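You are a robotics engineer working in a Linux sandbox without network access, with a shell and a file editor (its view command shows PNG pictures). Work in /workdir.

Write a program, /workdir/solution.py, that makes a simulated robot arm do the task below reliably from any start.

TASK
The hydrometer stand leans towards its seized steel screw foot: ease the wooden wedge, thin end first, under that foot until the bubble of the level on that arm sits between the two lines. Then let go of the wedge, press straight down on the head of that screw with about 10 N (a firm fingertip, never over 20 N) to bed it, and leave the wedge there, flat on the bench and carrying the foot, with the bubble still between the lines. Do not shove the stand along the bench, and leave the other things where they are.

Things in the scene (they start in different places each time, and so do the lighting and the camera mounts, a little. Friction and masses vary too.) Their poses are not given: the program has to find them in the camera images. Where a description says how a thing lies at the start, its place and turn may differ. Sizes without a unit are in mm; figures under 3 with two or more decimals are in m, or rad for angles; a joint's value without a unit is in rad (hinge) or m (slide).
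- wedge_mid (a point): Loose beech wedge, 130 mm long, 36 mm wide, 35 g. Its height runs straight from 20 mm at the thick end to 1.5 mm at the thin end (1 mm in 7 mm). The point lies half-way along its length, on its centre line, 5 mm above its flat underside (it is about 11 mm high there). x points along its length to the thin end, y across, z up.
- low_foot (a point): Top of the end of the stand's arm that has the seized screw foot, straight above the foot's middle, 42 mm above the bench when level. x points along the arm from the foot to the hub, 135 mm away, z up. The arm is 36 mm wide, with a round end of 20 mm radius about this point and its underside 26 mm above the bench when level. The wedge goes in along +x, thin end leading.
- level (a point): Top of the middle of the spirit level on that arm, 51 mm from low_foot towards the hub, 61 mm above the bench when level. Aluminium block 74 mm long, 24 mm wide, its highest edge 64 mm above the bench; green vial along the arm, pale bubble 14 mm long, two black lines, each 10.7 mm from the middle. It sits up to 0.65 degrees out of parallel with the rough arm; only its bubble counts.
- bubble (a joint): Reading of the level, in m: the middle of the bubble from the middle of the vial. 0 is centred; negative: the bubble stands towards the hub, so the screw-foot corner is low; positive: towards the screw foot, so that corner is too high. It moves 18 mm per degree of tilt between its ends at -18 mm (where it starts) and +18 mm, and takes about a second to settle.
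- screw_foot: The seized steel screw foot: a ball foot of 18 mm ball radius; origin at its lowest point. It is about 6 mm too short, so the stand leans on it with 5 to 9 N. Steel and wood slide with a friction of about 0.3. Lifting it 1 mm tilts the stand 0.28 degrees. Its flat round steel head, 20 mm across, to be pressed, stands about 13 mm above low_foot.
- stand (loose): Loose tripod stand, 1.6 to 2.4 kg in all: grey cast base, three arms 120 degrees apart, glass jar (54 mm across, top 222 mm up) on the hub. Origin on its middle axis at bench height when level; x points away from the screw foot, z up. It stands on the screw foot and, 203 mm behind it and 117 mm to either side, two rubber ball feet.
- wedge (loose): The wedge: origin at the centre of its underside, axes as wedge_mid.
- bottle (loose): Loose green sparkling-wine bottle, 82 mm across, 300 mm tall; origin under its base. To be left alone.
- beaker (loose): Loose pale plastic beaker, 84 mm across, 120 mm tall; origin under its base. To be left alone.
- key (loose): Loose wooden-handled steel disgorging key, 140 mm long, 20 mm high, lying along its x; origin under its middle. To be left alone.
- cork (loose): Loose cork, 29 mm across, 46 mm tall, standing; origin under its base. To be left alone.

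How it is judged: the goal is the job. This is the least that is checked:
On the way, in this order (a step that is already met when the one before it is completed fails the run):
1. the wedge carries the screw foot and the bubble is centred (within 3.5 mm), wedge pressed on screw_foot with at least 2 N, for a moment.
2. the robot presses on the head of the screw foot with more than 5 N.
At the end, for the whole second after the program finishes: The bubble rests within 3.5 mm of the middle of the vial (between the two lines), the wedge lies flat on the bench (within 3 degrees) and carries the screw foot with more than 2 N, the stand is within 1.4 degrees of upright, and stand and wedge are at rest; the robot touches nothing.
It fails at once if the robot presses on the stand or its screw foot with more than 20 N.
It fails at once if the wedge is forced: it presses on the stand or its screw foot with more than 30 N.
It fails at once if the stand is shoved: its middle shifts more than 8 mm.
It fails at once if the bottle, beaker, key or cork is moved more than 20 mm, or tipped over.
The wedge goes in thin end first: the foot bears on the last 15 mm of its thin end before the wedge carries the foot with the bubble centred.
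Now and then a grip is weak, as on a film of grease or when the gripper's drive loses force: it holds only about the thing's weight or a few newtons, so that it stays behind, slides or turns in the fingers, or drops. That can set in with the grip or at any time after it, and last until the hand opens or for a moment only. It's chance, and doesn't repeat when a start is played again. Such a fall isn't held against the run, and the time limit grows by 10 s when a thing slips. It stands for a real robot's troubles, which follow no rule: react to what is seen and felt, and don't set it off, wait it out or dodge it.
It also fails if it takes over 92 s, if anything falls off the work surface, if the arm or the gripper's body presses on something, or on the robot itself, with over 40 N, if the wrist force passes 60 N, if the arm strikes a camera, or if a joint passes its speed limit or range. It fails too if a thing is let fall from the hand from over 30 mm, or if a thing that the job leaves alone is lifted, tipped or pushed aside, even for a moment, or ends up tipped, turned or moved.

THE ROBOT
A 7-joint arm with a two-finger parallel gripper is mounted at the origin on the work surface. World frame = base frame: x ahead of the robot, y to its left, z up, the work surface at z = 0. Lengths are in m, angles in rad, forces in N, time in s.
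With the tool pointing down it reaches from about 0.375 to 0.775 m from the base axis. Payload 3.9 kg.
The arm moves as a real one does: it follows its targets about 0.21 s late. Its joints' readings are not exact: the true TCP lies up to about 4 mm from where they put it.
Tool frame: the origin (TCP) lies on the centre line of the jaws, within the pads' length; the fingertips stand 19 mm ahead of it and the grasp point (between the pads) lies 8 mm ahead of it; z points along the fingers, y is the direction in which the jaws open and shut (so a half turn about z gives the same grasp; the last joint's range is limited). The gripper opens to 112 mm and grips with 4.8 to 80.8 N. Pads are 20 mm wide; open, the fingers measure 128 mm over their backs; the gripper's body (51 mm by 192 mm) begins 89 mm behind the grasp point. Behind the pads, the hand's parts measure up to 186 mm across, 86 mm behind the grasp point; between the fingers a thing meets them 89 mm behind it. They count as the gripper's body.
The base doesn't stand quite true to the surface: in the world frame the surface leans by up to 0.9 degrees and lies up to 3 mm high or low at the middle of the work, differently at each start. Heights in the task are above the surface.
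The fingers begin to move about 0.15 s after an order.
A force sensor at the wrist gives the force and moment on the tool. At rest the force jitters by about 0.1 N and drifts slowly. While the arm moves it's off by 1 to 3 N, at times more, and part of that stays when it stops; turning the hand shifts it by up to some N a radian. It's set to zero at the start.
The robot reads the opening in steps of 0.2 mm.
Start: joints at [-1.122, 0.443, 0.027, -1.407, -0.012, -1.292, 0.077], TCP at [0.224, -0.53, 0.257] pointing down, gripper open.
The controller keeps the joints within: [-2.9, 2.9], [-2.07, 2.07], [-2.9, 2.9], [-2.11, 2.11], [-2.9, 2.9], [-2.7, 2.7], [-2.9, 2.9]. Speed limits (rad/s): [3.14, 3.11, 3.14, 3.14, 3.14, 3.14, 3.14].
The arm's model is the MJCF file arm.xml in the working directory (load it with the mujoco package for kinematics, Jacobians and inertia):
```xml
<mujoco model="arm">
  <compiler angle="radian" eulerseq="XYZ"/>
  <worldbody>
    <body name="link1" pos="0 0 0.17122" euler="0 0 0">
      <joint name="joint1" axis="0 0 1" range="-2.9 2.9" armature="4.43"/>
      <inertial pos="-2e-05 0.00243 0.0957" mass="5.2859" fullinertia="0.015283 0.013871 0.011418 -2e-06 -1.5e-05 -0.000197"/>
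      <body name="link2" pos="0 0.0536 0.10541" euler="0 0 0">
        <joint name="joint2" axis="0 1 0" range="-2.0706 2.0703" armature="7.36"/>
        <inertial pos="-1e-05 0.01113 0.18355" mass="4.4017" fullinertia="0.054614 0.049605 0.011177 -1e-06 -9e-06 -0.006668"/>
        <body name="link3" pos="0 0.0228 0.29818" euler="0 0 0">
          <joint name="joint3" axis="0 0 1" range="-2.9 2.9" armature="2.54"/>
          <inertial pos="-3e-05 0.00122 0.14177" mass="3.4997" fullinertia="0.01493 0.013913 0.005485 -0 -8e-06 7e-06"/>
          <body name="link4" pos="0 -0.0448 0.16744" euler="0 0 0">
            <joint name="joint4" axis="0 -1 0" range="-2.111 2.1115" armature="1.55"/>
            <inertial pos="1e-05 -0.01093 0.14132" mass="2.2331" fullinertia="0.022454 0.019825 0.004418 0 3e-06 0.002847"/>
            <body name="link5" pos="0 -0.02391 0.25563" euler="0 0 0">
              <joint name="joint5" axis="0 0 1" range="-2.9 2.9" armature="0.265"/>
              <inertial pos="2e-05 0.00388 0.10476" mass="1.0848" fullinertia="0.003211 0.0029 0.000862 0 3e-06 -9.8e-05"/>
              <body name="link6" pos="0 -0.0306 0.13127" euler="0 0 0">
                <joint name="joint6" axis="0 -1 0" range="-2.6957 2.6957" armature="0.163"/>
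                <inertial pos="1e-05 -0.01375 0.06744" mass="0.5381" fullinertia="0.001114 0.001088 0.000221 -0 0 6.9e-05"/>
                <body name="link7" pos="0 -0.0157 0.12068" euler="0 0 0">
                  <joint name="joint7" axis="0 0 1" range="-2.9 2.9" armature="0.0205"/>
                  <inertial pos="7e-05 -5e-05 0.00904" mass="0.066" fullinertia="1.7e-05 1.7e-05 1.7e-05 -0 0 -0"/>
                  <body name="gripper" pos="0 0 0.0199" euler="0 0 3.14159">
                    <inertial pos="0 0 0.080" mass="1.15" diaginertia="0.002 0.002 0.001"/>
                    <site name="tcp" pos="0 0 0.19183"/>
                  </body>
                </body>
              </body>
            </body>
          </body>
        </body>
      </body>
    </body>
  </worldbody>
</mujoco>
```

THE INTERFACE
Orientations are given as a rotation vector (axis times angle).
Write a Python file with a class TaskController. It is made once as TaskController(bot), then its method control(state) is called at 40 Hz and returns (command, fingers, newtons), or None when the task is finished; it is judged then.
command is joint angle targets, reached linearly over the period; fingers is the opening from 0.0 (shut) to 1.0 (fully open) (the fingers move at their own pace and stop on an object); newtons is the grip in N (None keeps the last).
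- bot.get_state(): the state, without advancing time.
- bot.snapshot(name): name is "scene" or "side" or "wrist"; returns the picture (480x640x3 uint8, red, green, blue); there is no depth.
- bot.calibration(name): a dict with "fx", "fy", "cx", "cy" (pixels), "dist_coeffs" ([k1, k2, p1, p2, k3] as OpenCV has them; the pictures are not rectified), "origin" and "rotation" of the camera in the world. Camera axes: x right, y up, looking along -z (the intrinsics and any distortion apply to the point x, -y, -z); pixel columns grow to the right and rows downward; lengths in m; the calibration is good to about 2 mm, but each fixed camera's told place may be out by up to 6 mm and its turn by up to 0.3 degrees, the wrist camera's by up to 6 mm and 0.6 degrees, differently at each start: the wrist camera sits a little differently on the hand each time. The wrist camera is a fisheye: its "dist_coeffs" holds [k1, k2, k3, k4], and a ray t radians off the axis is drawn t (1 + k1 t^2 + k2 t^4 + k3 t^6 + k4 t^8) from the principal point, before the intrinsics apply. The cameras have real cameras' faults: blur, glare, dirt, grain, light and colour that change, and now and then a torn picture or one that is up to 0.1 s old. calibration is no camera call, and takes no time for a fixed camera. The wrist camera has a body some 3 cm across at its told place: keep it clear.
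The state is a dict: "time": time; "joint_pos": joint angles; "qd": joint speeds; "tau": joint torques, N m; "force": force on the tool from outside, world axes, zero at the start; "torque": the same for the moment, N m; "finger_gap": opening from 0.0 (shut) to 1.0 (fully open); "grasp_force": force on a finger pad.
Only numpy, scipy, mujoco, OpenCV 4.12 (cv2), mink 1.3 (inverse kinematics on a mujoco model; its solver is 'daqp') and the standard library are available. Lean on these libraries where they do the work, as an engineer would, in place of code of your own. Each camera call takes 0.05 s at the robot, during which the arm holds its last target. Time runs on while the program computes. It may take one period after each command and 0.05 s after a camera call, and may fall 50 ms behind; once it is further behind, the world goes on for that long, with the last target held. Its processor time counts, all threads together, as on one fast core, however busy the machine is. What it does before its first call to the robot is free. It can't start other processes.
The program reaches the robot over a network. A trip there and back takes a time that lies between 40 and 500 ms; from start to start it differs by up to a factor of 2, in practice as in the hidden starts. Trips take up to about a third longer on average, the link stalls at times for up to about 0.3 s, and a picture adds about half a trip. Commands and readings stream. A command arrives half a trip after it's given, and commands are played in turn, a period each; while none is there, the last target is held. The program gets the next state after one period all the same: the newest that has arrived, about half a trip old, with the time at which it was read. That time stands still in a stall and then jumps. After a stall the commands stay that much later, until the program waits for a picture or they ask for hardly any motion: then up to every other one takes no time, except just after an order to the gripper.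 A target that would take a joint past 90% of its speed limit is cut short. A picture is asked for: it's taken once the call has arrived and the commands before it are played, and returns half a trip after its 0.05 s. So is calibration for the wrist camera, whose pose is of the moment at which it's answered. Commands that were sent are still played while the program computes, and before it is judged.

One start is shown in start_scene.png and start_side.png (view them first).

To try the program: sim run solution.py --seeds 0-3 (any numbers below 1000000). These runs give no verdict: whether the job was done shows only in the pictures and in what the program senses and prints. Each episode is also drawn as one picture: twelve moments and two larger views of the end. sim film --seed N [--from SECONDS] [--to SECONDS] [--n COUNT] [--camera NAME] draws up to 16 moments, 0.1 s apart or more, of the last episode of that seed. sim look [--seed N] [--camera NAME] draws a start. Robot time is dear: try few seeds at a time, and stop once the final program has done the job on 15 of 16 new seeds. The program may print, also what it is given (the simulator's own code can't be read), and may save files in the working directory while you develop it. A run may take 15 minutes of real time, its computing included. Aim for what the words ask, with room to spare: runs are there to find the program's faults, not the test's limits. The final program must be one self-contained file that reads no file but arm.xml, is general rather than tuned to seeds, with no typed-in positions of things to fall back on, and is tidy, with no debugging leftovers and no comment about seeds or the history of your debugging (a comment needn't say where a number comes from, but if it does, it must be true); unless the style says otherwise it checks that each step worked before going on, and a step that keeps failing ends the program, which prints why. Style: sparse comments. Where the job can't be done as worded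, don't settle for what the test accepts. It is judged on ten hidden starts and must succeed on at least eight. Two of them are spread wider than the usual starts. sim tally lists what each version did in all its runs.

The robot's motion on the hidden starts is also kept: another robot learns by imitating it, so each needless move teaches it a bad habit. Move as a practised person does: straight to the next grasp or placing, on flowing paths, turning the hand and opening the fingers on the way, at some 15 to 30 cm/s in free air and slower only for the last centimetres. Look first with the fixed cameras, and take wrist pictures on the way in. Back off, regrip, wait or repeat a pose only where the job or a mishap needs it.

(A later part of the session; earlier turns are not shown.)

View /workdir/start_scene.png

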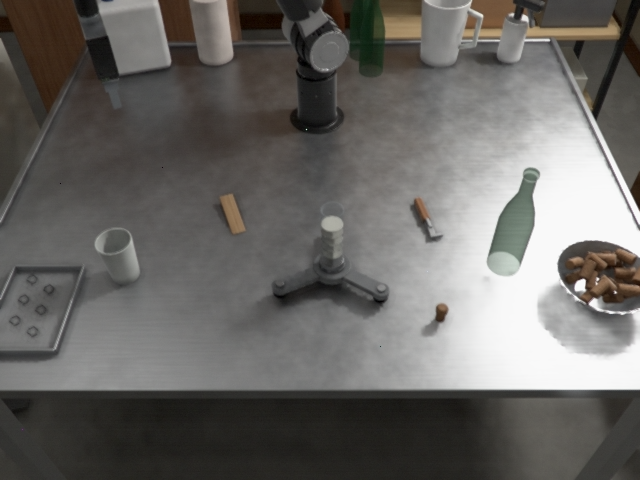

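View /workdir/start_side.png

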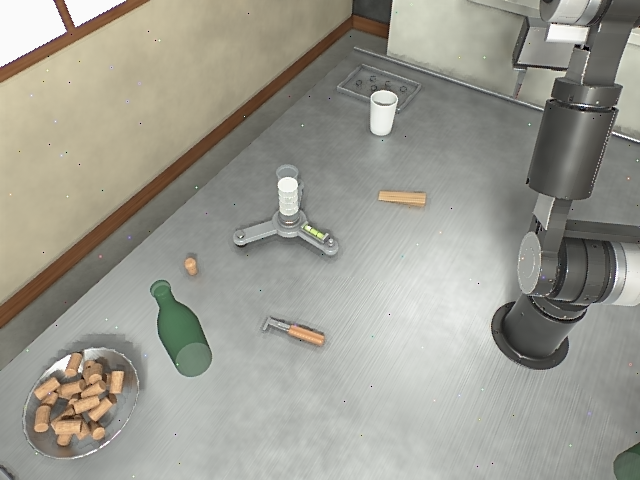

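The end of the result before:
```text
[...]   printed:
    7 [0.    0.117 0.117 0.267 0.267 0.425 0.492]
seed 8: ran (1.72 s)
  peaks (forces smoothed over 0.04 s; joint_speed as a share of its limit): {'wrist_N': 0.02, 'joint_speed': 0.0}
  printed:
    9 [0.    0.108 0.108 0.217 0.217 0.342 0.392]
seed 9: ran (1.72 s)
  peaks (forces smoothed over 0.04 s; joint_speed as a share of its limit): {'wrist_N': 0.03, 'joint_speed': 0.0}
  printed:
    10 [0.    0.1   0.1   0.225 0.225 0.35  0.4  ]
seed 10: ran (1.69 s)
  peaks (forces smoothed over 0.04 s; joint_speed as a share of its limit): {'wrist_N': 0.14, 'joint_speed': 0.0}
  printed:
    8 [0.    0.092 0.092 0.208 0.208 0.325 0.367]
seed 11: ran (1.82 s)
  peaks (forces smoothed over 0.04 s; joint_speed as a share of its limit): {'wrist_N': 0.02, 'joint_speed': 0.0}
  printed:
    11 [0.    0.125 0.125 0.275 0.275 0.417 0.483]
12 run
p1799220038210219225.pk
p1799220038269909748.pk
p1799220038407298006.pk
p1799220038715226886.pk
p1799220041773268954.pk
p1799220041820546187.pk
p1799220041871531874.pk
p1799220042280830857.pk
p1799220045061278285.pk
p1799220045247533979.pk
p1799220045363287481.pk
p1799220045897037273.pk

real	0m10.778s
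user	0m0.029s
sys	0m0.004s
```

```bash
cd /workdir; cat > mont.py <<'E'
import pickle,glob,cv2,numpy as np
D=[pickle.load(open(f,'rb')) for f in sorted(glob.glob('data/p*.pk'))]
for n in ['scene','side','wrist']:
    im=np.vstack([np.hstack([D[r*3+c][n] for c in range(3)]) for r in range(4)])
    cv2.imwrite(f'pics/m_{n}.png',im[...,::-1])
import mujoco
from scipy.spatial.transform import Rotation as R
m=mujoco.MjModel.from_xml_path('arm.xml');d=mujoco.MjData(m)
np.set_printoptions(precision=4,suppress=True)
for x in D:
    d.qpos[:]=x['st']['joint_pos'];mujoco.mj_kinematics(m,d)
    p=d.site_xpos[0];M=d.site_xmat[0].reshape(3,3);c=x['wrist_c']
    print(M.T@(c['origin']-p),R.from_matrix(M.T@R.from_rotvec(c['rotation']).as_matrix()).as_rotvec(),x['scene_c']['origin'],x['side_c']['origin'],c['fx'],x['side_c']['fx'])
print(p,M,M.T@R.from_rotvec(c['rotation']).as_matrix())
E
python mont.py
```

View /workdir/pics/m_scene.png

View /workdir/pics/m_side.png

```text
[ 0.0834 -0.0167 -0.173 ] [2.0765 2.0756 0.2833] [1.5911 0.0319 1.1671] [0.0991 0.6924 1.0378] 419.3 486.76
[ 0.0834 -0.0168 -0.173 ] [2.0766 2.0755 0.2831] [1.5758 0.0266 1.1825] [0.1058 0.6771 1.0032] 419.3 486.76
[ 0.0834 -0.0168 -0.173 ] [2.0766 2.0756 0.2832] [1.5928 0.0137 1.1304] [0.1173 0.701  1.0154] 419.3 486.76
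[ 0.0834 -0.0168 -0.173 ] [2.0766 2.0755 0.2832] [1.5766 0.0221 1.1798] [0.0703 0.705  0.9889] 419.3 486.76
[ 0.0833 -0.0167 -0.173 ] [2.0765 2.0756 0.2832] [1.601  0.0553 1.1609] [0.1291 0.6746 1.0298] 419.3 486.76
[ 0.0834 -0.0168 -0.173 ] [2.0766 2.0755 0.2832] [1.5899 0.0259 1.1646] [0.1166 0.6849 1.0174] 419.3 486.76
[ 0.0834 -0.0167 -0.173 ] [2.0766 2.0756 0.2831] [1.5823 0.0085 1.1662] [0.0874 0.6844 1.0223] 419.3 486.76
[ 0.0834 -0.0168 -0.1731] [2.0767 2.0756 0.2831] [1.5598 0.0071 1.1505] [0.0807 0.6694 1.0207] 419.3 486.76
[ 0.0834 -0.0168 -0.173 ] [2.0766 2.0756 0.2831] [1.5908 0.0349 1.1556] [0.131  0.6999 1.0424] 419.3 486.76
[ 0.0834 -0.0168 -0.173 ] [2.0766 2.0754 0.2832] [1.6134 0.0364 1.1355] [0.1245 0.6891 1.0356] 419.3 486.76
[ 0.0834 -0.0167 -0.173 ] [2.0764 2.0756 0.2833] [1.5946 0.0497 1.1415] [0.1289 0.7074 1.0176] 419.3 486.76
[ 0.0834 -0.0167 -0.1731] [2.0766 2.0756 0.2832] [1.5634 0.0586 1.1679] [0.1063 0.6885 1.0287] 419.3 486.76
[ 0.2237 -0.5293  0.2568] [[ 0.3893 -0.9211 -0.0005]
 [-0.9211 -0.3893  0.0013]
 [-0.0014 -0.0001 -1.    ]] [[ 0.0005  0.9634  0.2682]
 [ 1.     -0.0004 -0.0004]
 [-0.0003  0.2682 -0.9634]]
```

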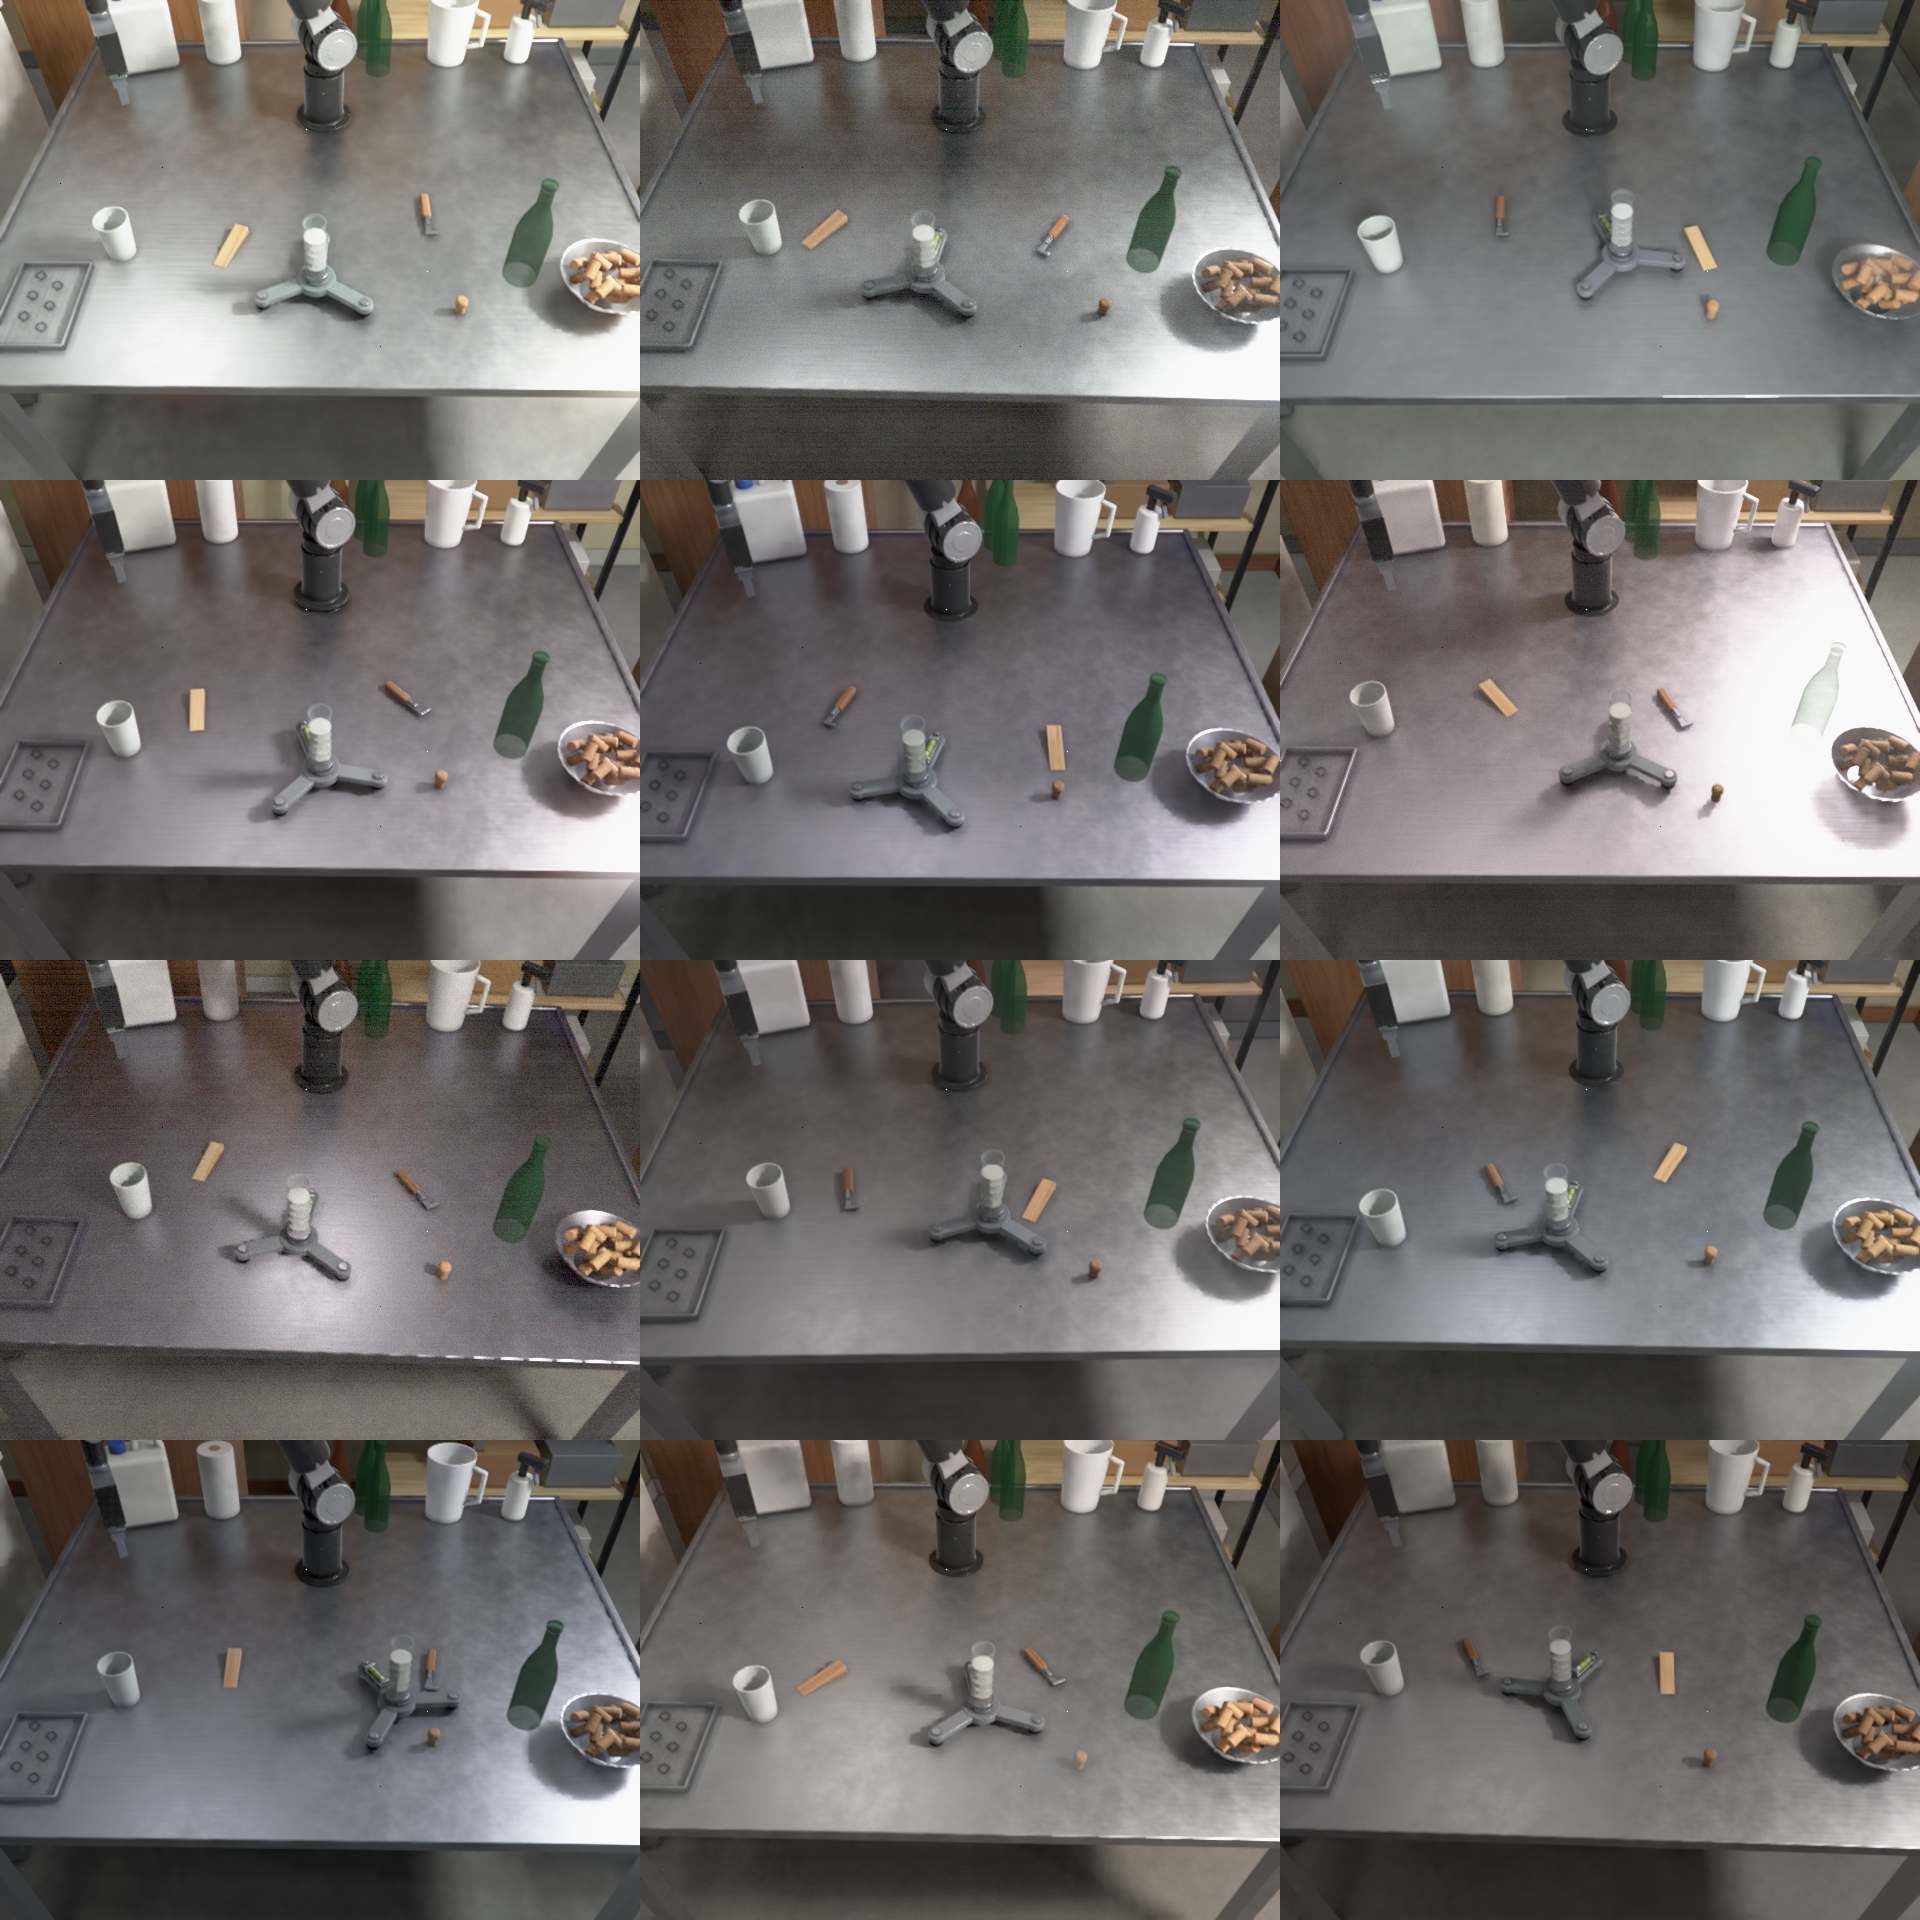

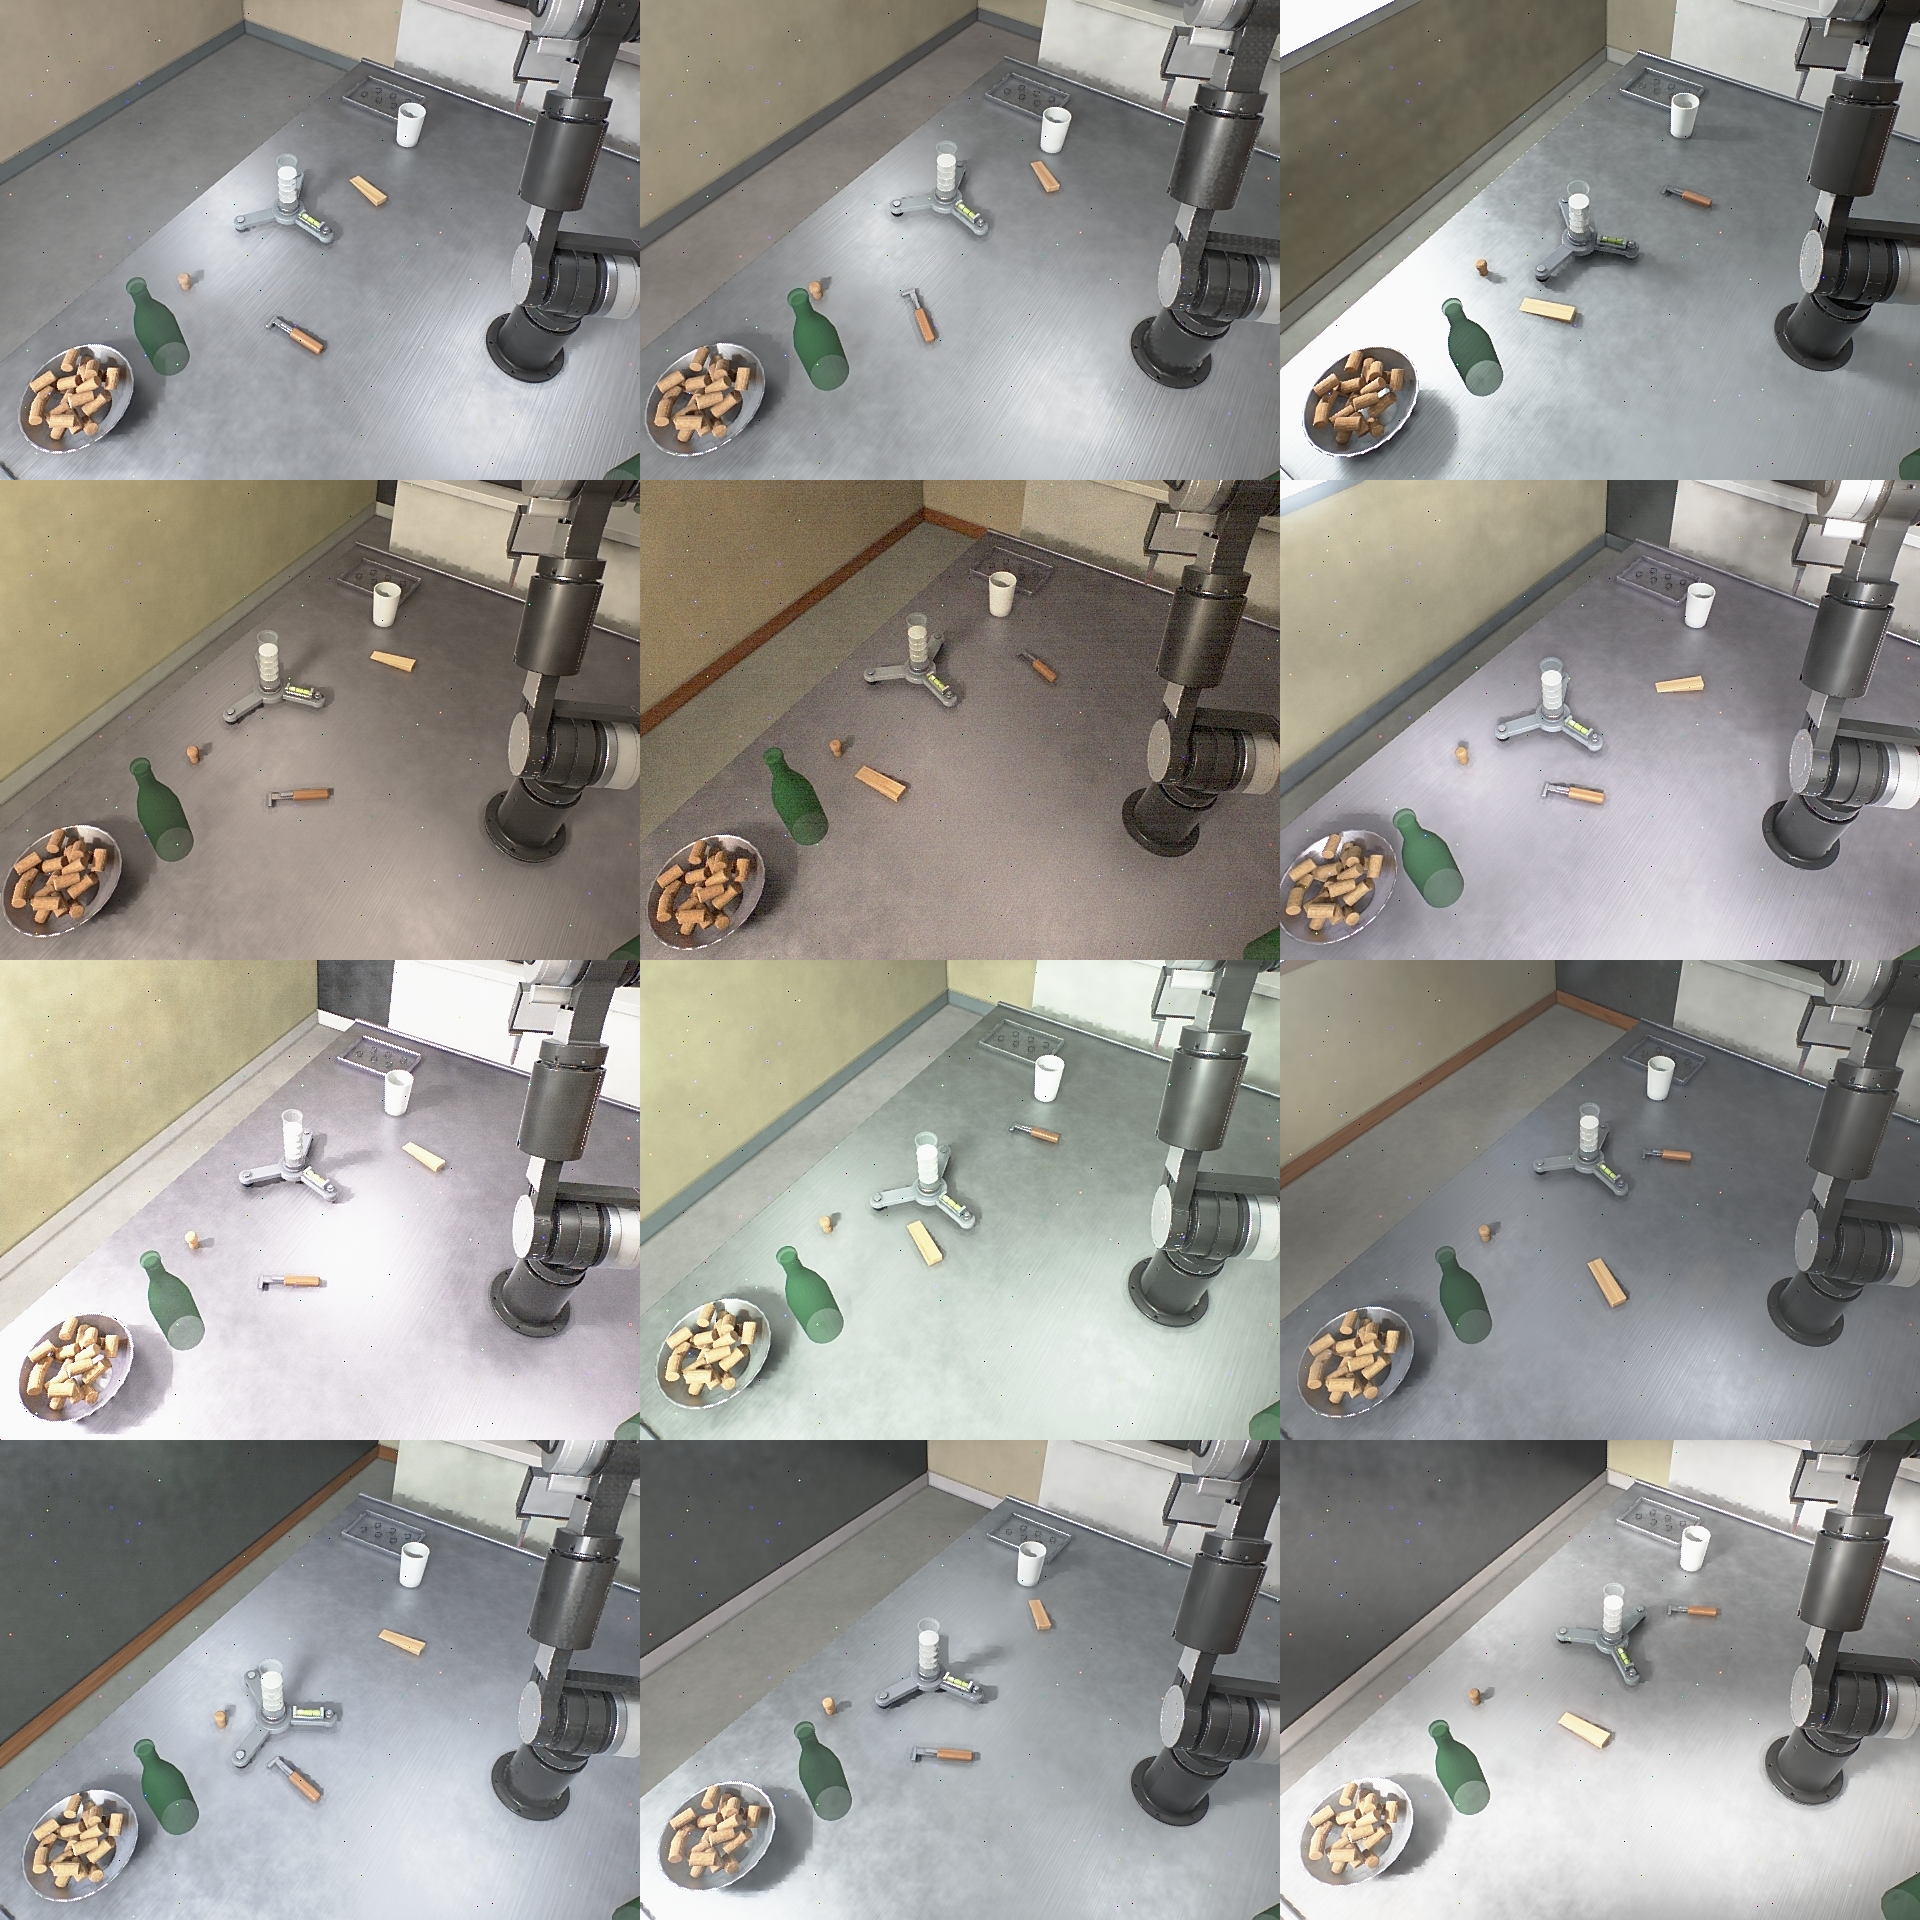

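```bash
cd /workdir; cat > mont2.py <<'E'
import pickle,glob,cv2,numpy as np
from scipy.spatial.transform import Rotation as R
D=[pickle.load(open(f,'rb')) for f in sorted(glob.glob('data/p*.pk'))]
def proj(c,P):
    v=(P-c['origin'])@R.from_rotvec(c['rotation']).as_matrix()
    return np.stack([c['cx']+c['fx']*v[...,0]/-v[...,2],c['cy']+c['fy']*v[...,1]/v[...,2]],-1).astype('f4')
X,Y=np.meshgrid(np.arange(.35,.95,.002),np.arange(-.6,.6,.002),indexing='ij')
o=[]
for d in D:
    u=proj(d['side_c'],np.stack([X,Y,X*0+.02],-1)); im=cv2.remap(d['side'],u,None,cv2.INTER_CUBIC)
    for k in range(25,300,50): im[k,::3]=(255,0,0)
    for k in range(0,600,50): im[::3,k]=(255,0,0)
    o.append(im)
cv2.imwrite('pics/o.png',np.vstack([np.hstack(o[i:i+3]) for i in range(0,12,3)])[...,::-1])
cr=[cv2.resize(D[i]['side'][130:290,200:360],None,fx=4,fy=4,interpolation=cv2.INTER_CUBIC) for i in (0,4,6)]
cr2=[cv2.resize(D[i]['scene'][190:350,220:380],None,fx=4,fy=4,interpolation=cv2.INTER_CUBIC) for i in (0,4,6)]
cv2.imwrite('pics/c.png',np.vstack([np.hstack(cr),np.hstack(cr2)])[...,::-1])
cv2.imwrite('pics/m_wrist.png',np.vstack([np.hstack([D[r*3+c]['wrist'] for c in range(3)]) for r in range(2)])[...,::-1])
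E
python mont2.py
```

View /workdir/pics/o.png

View /workdir/pics/c.png

View /workdir/pics/m_wrist.png

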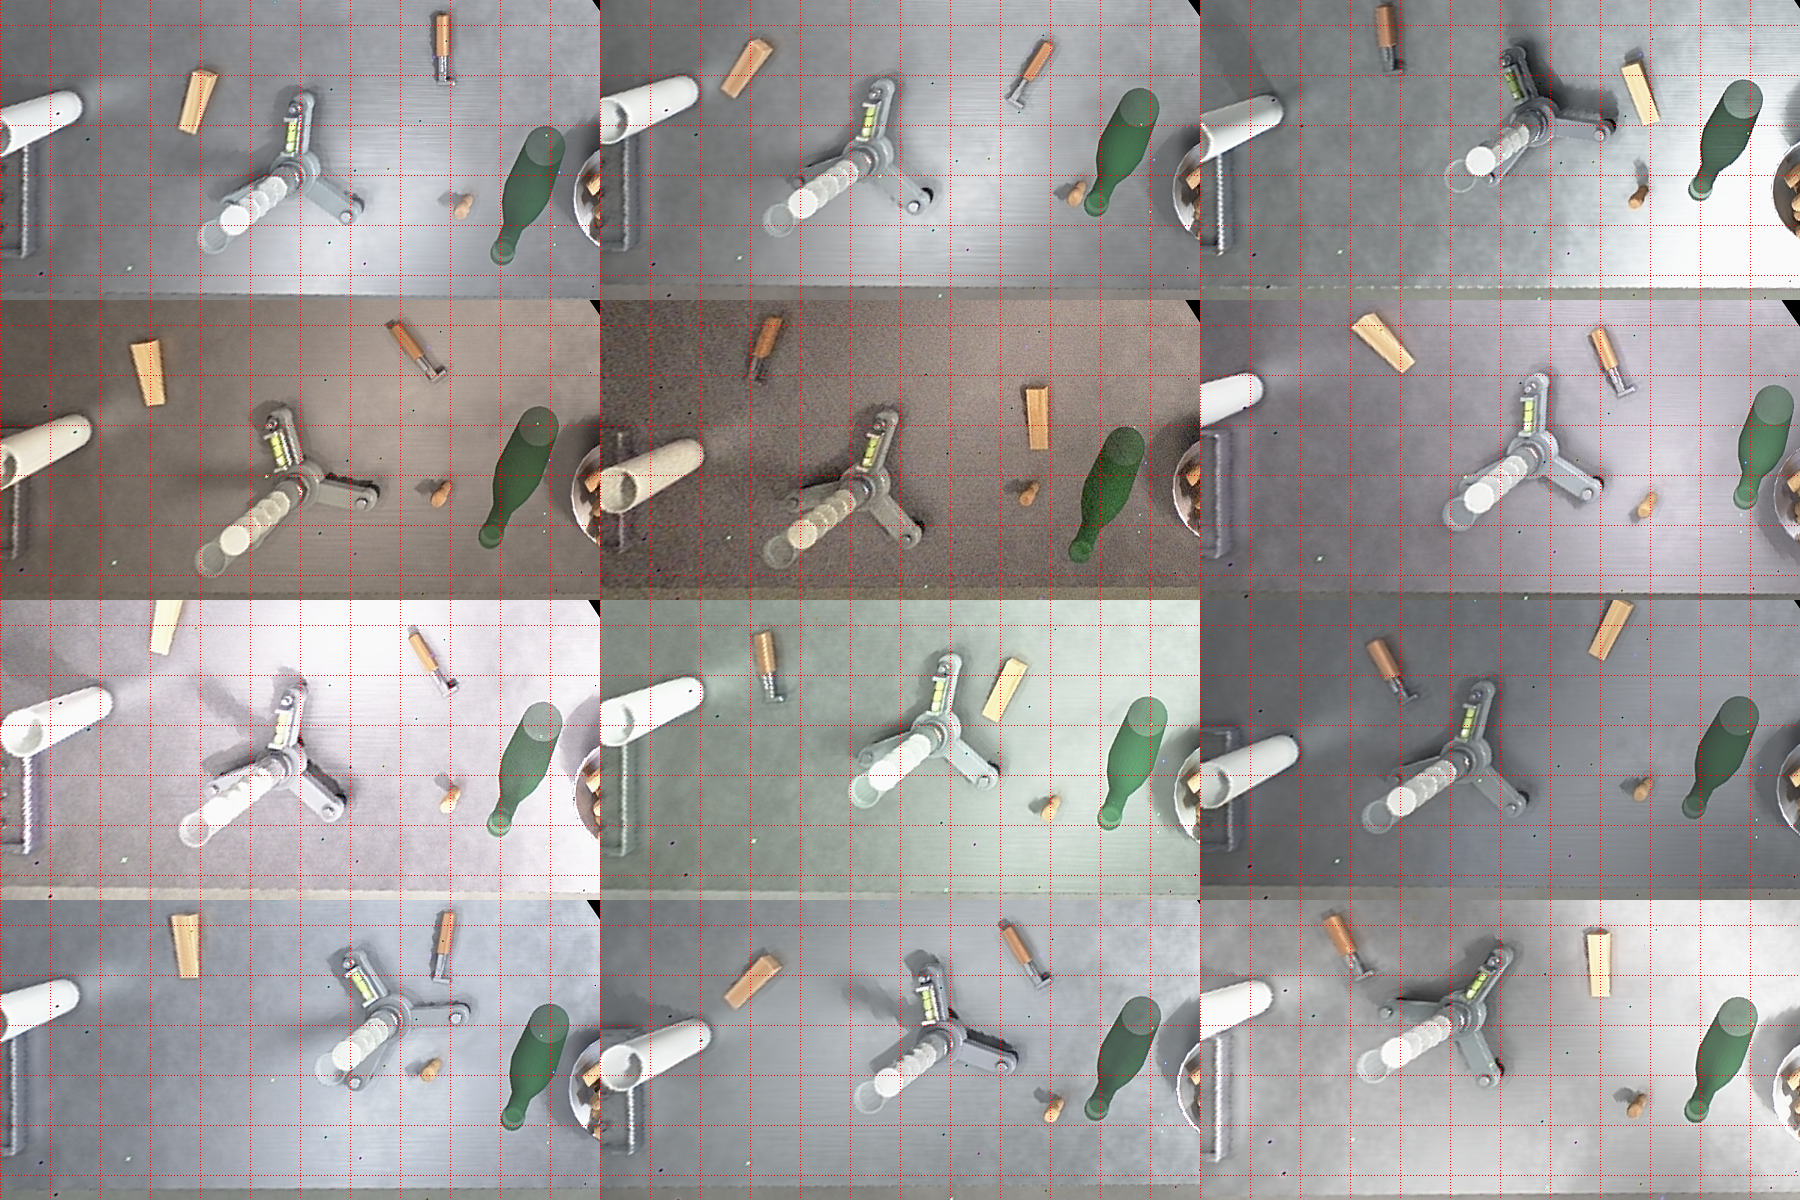

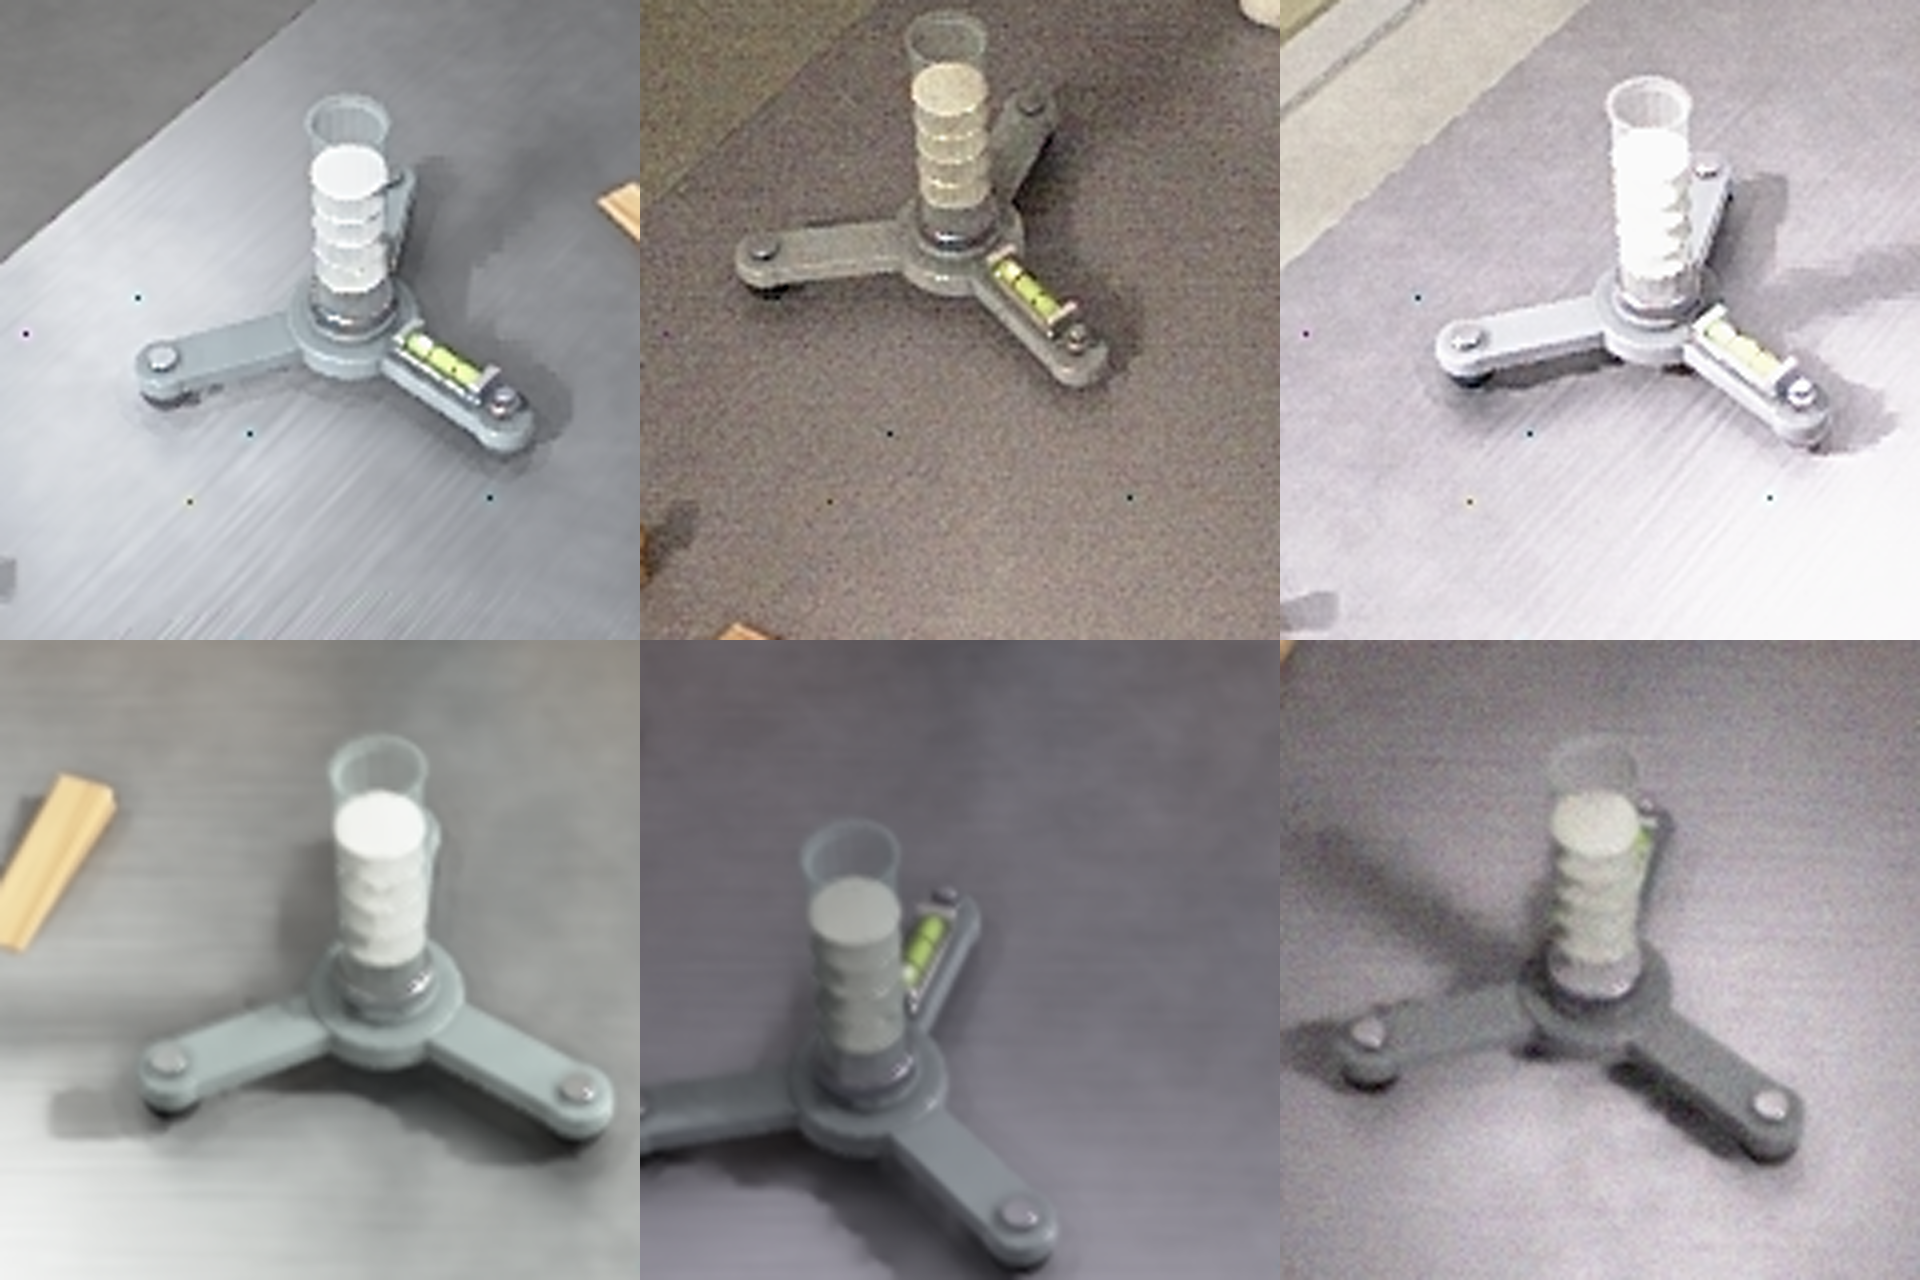

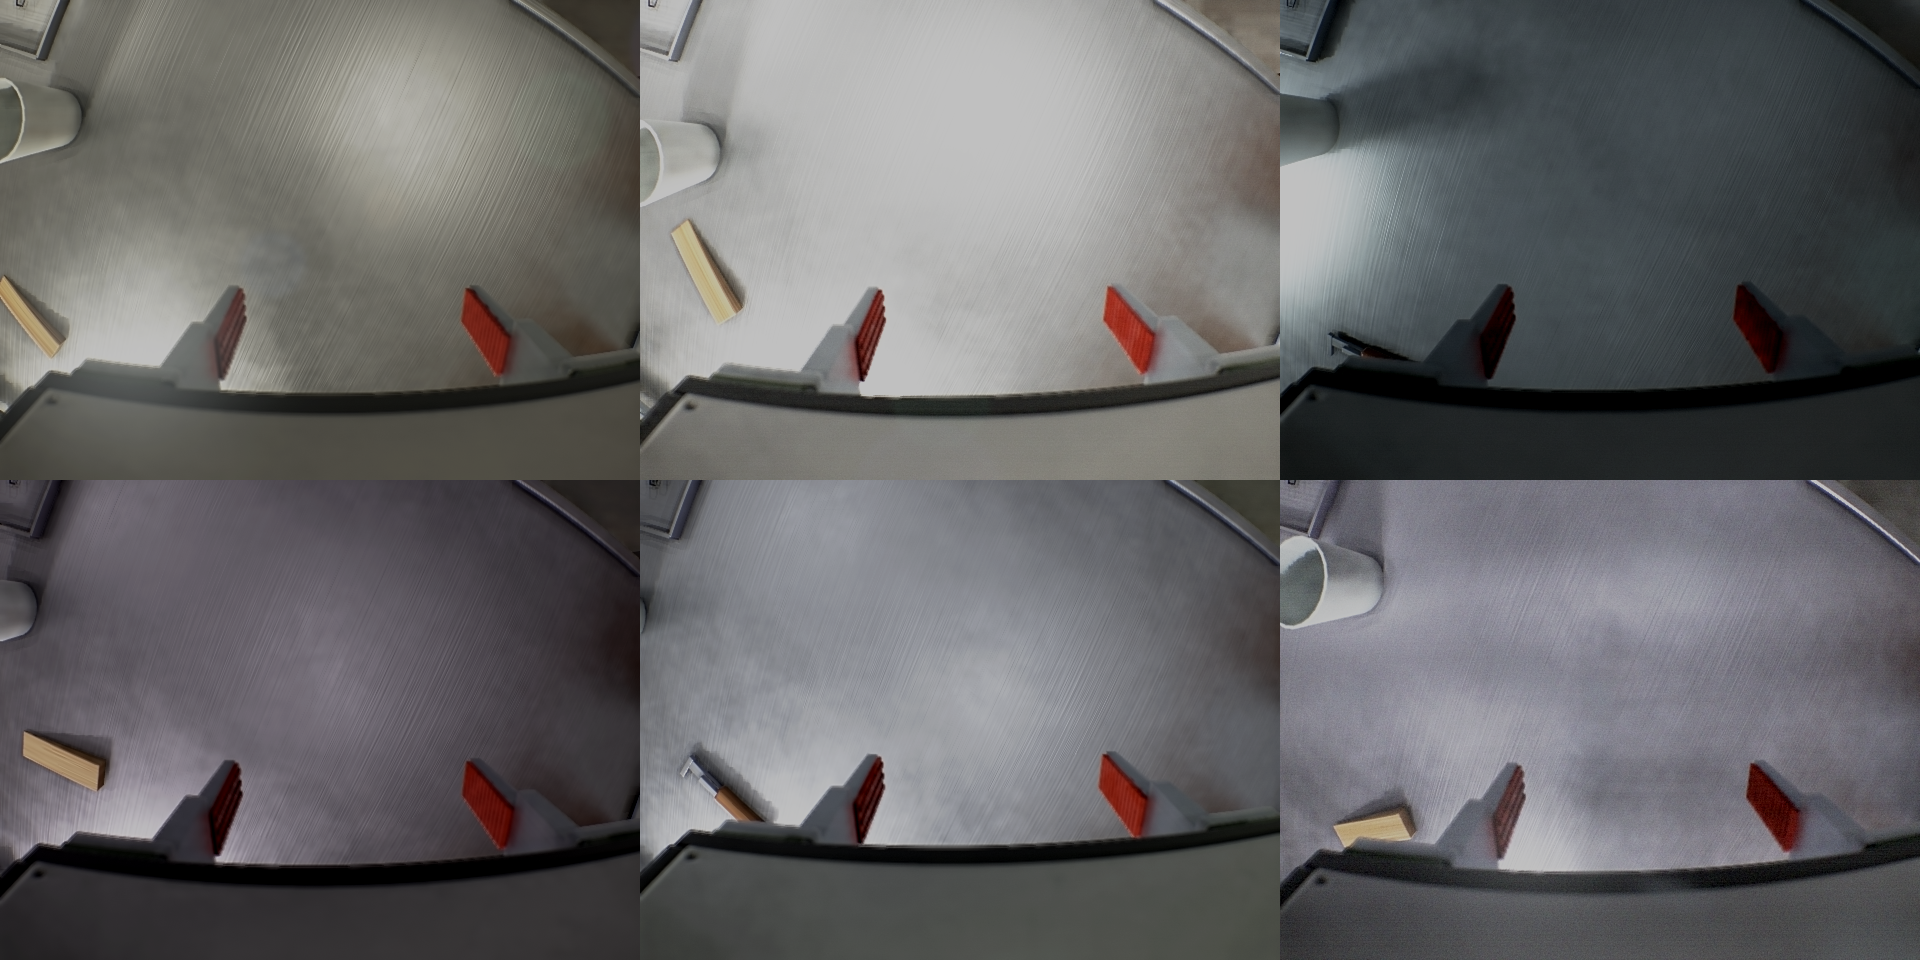

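```bash
cd /workdir; cat > reach.py <<'E'
import mujoco,numpy as np
from scipy.optimize import least_squares, minimize
from scipy.spatial.transform import Rotation as R
np.set_printoptions(precision=3,suppress=True)
m=mujoco.MjModel.from_xml_path('arm.xml');d=mujoco.MjData(m)
def fk(q):
    d.qpos[:]=q;mujoco.mj_kinematics(m,d);return d.site_xpos[0].copy(),d.site_xmat[0].reshape(3,3).copy()
for z in (.02,.05):
  for q3 in (-1.2,-.9,-.6,-.3,0,.3,.6,.9,1.2):
    def mk(x): return np.array([x[0],x[1],q3,-2.07,x[2],x[3],0])
    def f(x):
        p,M=fk(mk(x));return [p[1],p[2]-z,M[0,2],M[1,2]]
    r=least_squares(f,[-q3,.4,0,-.7]);p,M=fk(mk(r.x));print(z,q3,p,mk(r.x),np.arctan2(M[1,0],M[0,0]).round(2),r.cost<1e-8,d.xpos[4])
E
python reach.py
```

```text
0.02 -1.2 [ 0.342 -0.     0.02 ] [ 0.822  1.096 -1.2   -2.07   1.281 -1.045  0.   ] -1.08 True [0.225 0.33  0.527]
0.02 -0.9 [ 0.354 -0.     0.02 ] [ 0.721  0.822 -0.9   -2.07   0.986 -0.759  0.   ] -0.82 True [0.206 0.246 0.619]
0.02 -0.6 [ 0.377 -0.     0.02 ] [ 0.545  0.653 -0.6   -2.07   0.644 -0.608  0.   ] -0.51 True [0.204 0.17  0.662]
0.02 -0.3 [ 0.405 -0.     0.02 ] [ 0.326  0.56  -0.3   -2.07   0.304 -0.552  0.   ] -0.19 True [0.213 0.108 0.678]
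0.02 0 [ 0.436 -0.     0.02 ] [ 0.089  0.517  0.    -2.07  -0.    -0.554  0.   ] 0.09 True [0.227 0.052 0.681]
0.02 0.3 [0.465 0.    0.02 ] [-0.151  0.511  0.3   -2.07  -0.261 -0.595  0.   ] 0.33 True [ 0.242 -0.003  0.676]
0.02 0.6 [ 0.491 -0.     0.02 ] [-0.384  0.542  0.6   -2.07  -0.488 -0.67   0.   ] 0.54 True [ 0.257 -0.061  0.663]
0.02 0.9 [0.512 0.    0.02 ] [-0.599  0.616  0.9   -2.07  -0.693 -0.787  0.   ] 0.73 True [ 0.273 -0.128  0.636]
0.02 1.2 [0.529 0.    0.02 ] [-0.784  0.756  1.2   -2.07  -0.888 -0.968  0.   ] 0.9 True [ 0.29  -0.204  0.587]
0.05 -1.2 [ 0.336 -0.     0.05 ] [ 0.851  0.985 -1.2   -2.07   1.157 -1.013  0.   ] -0.99 True [0.195 0.314 0.569]
0.05 -0.9 [ 0.351 -0.     0.05 ] [ 0.747  0.724 -0.9   -2.07   0.845 -0.767  0.   ] -0.69 True [0.174 0.227 0.649]
0.05 -0.6 [ 0.374 -0.     0.05 ] [ 0.561  0.57  -0.6   -2.07   0.525 -0.653  0.   ] -0.39 True [0.174 0.156 0.682]
0.05 -0.3 [ 0.401 -0.     0.05 ] [ 0.333  0.486 -0.3   -2.07   0.241 -0.618  0.   ] -0.13 True [0.184 0.099 0.694]
0.05 0 [0.429 0.    0.05 ] [ 0.09   0.448  0.    -2.07   0.    -0.624  0.   ] 0.09 True [0.198 0.05  0.696]
0.05 0.3 [0.457 0.    0.05 ] [-0.152  0.442  0.3   -2.07  -0.209 -0.657  0.   ] 0.29 True [0.214 0.001 0.692]
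0.05 0.6 [ 0.482 -0.     0.05 ] [-0.385  0.469  0.6   -2.07  -0.4   -0.716  0.   ] 0.47 True [ 0.231 -0.051  0.68 ]
0.05 0.9 [0.504 0.    0.05 ] [-0.602  0.536  0.9   -2.07  -0.586 -0.809  0.   ] 0.65 True [ 0.248 -0.112  0.659]
0.05 1.2 [0.521 0.    0.05 ] [-0.791  0.663  1.2   -2.07  -0.776 -0.96   0.   ] 0.83 True [ 0.267 -0.185  0.618]
```

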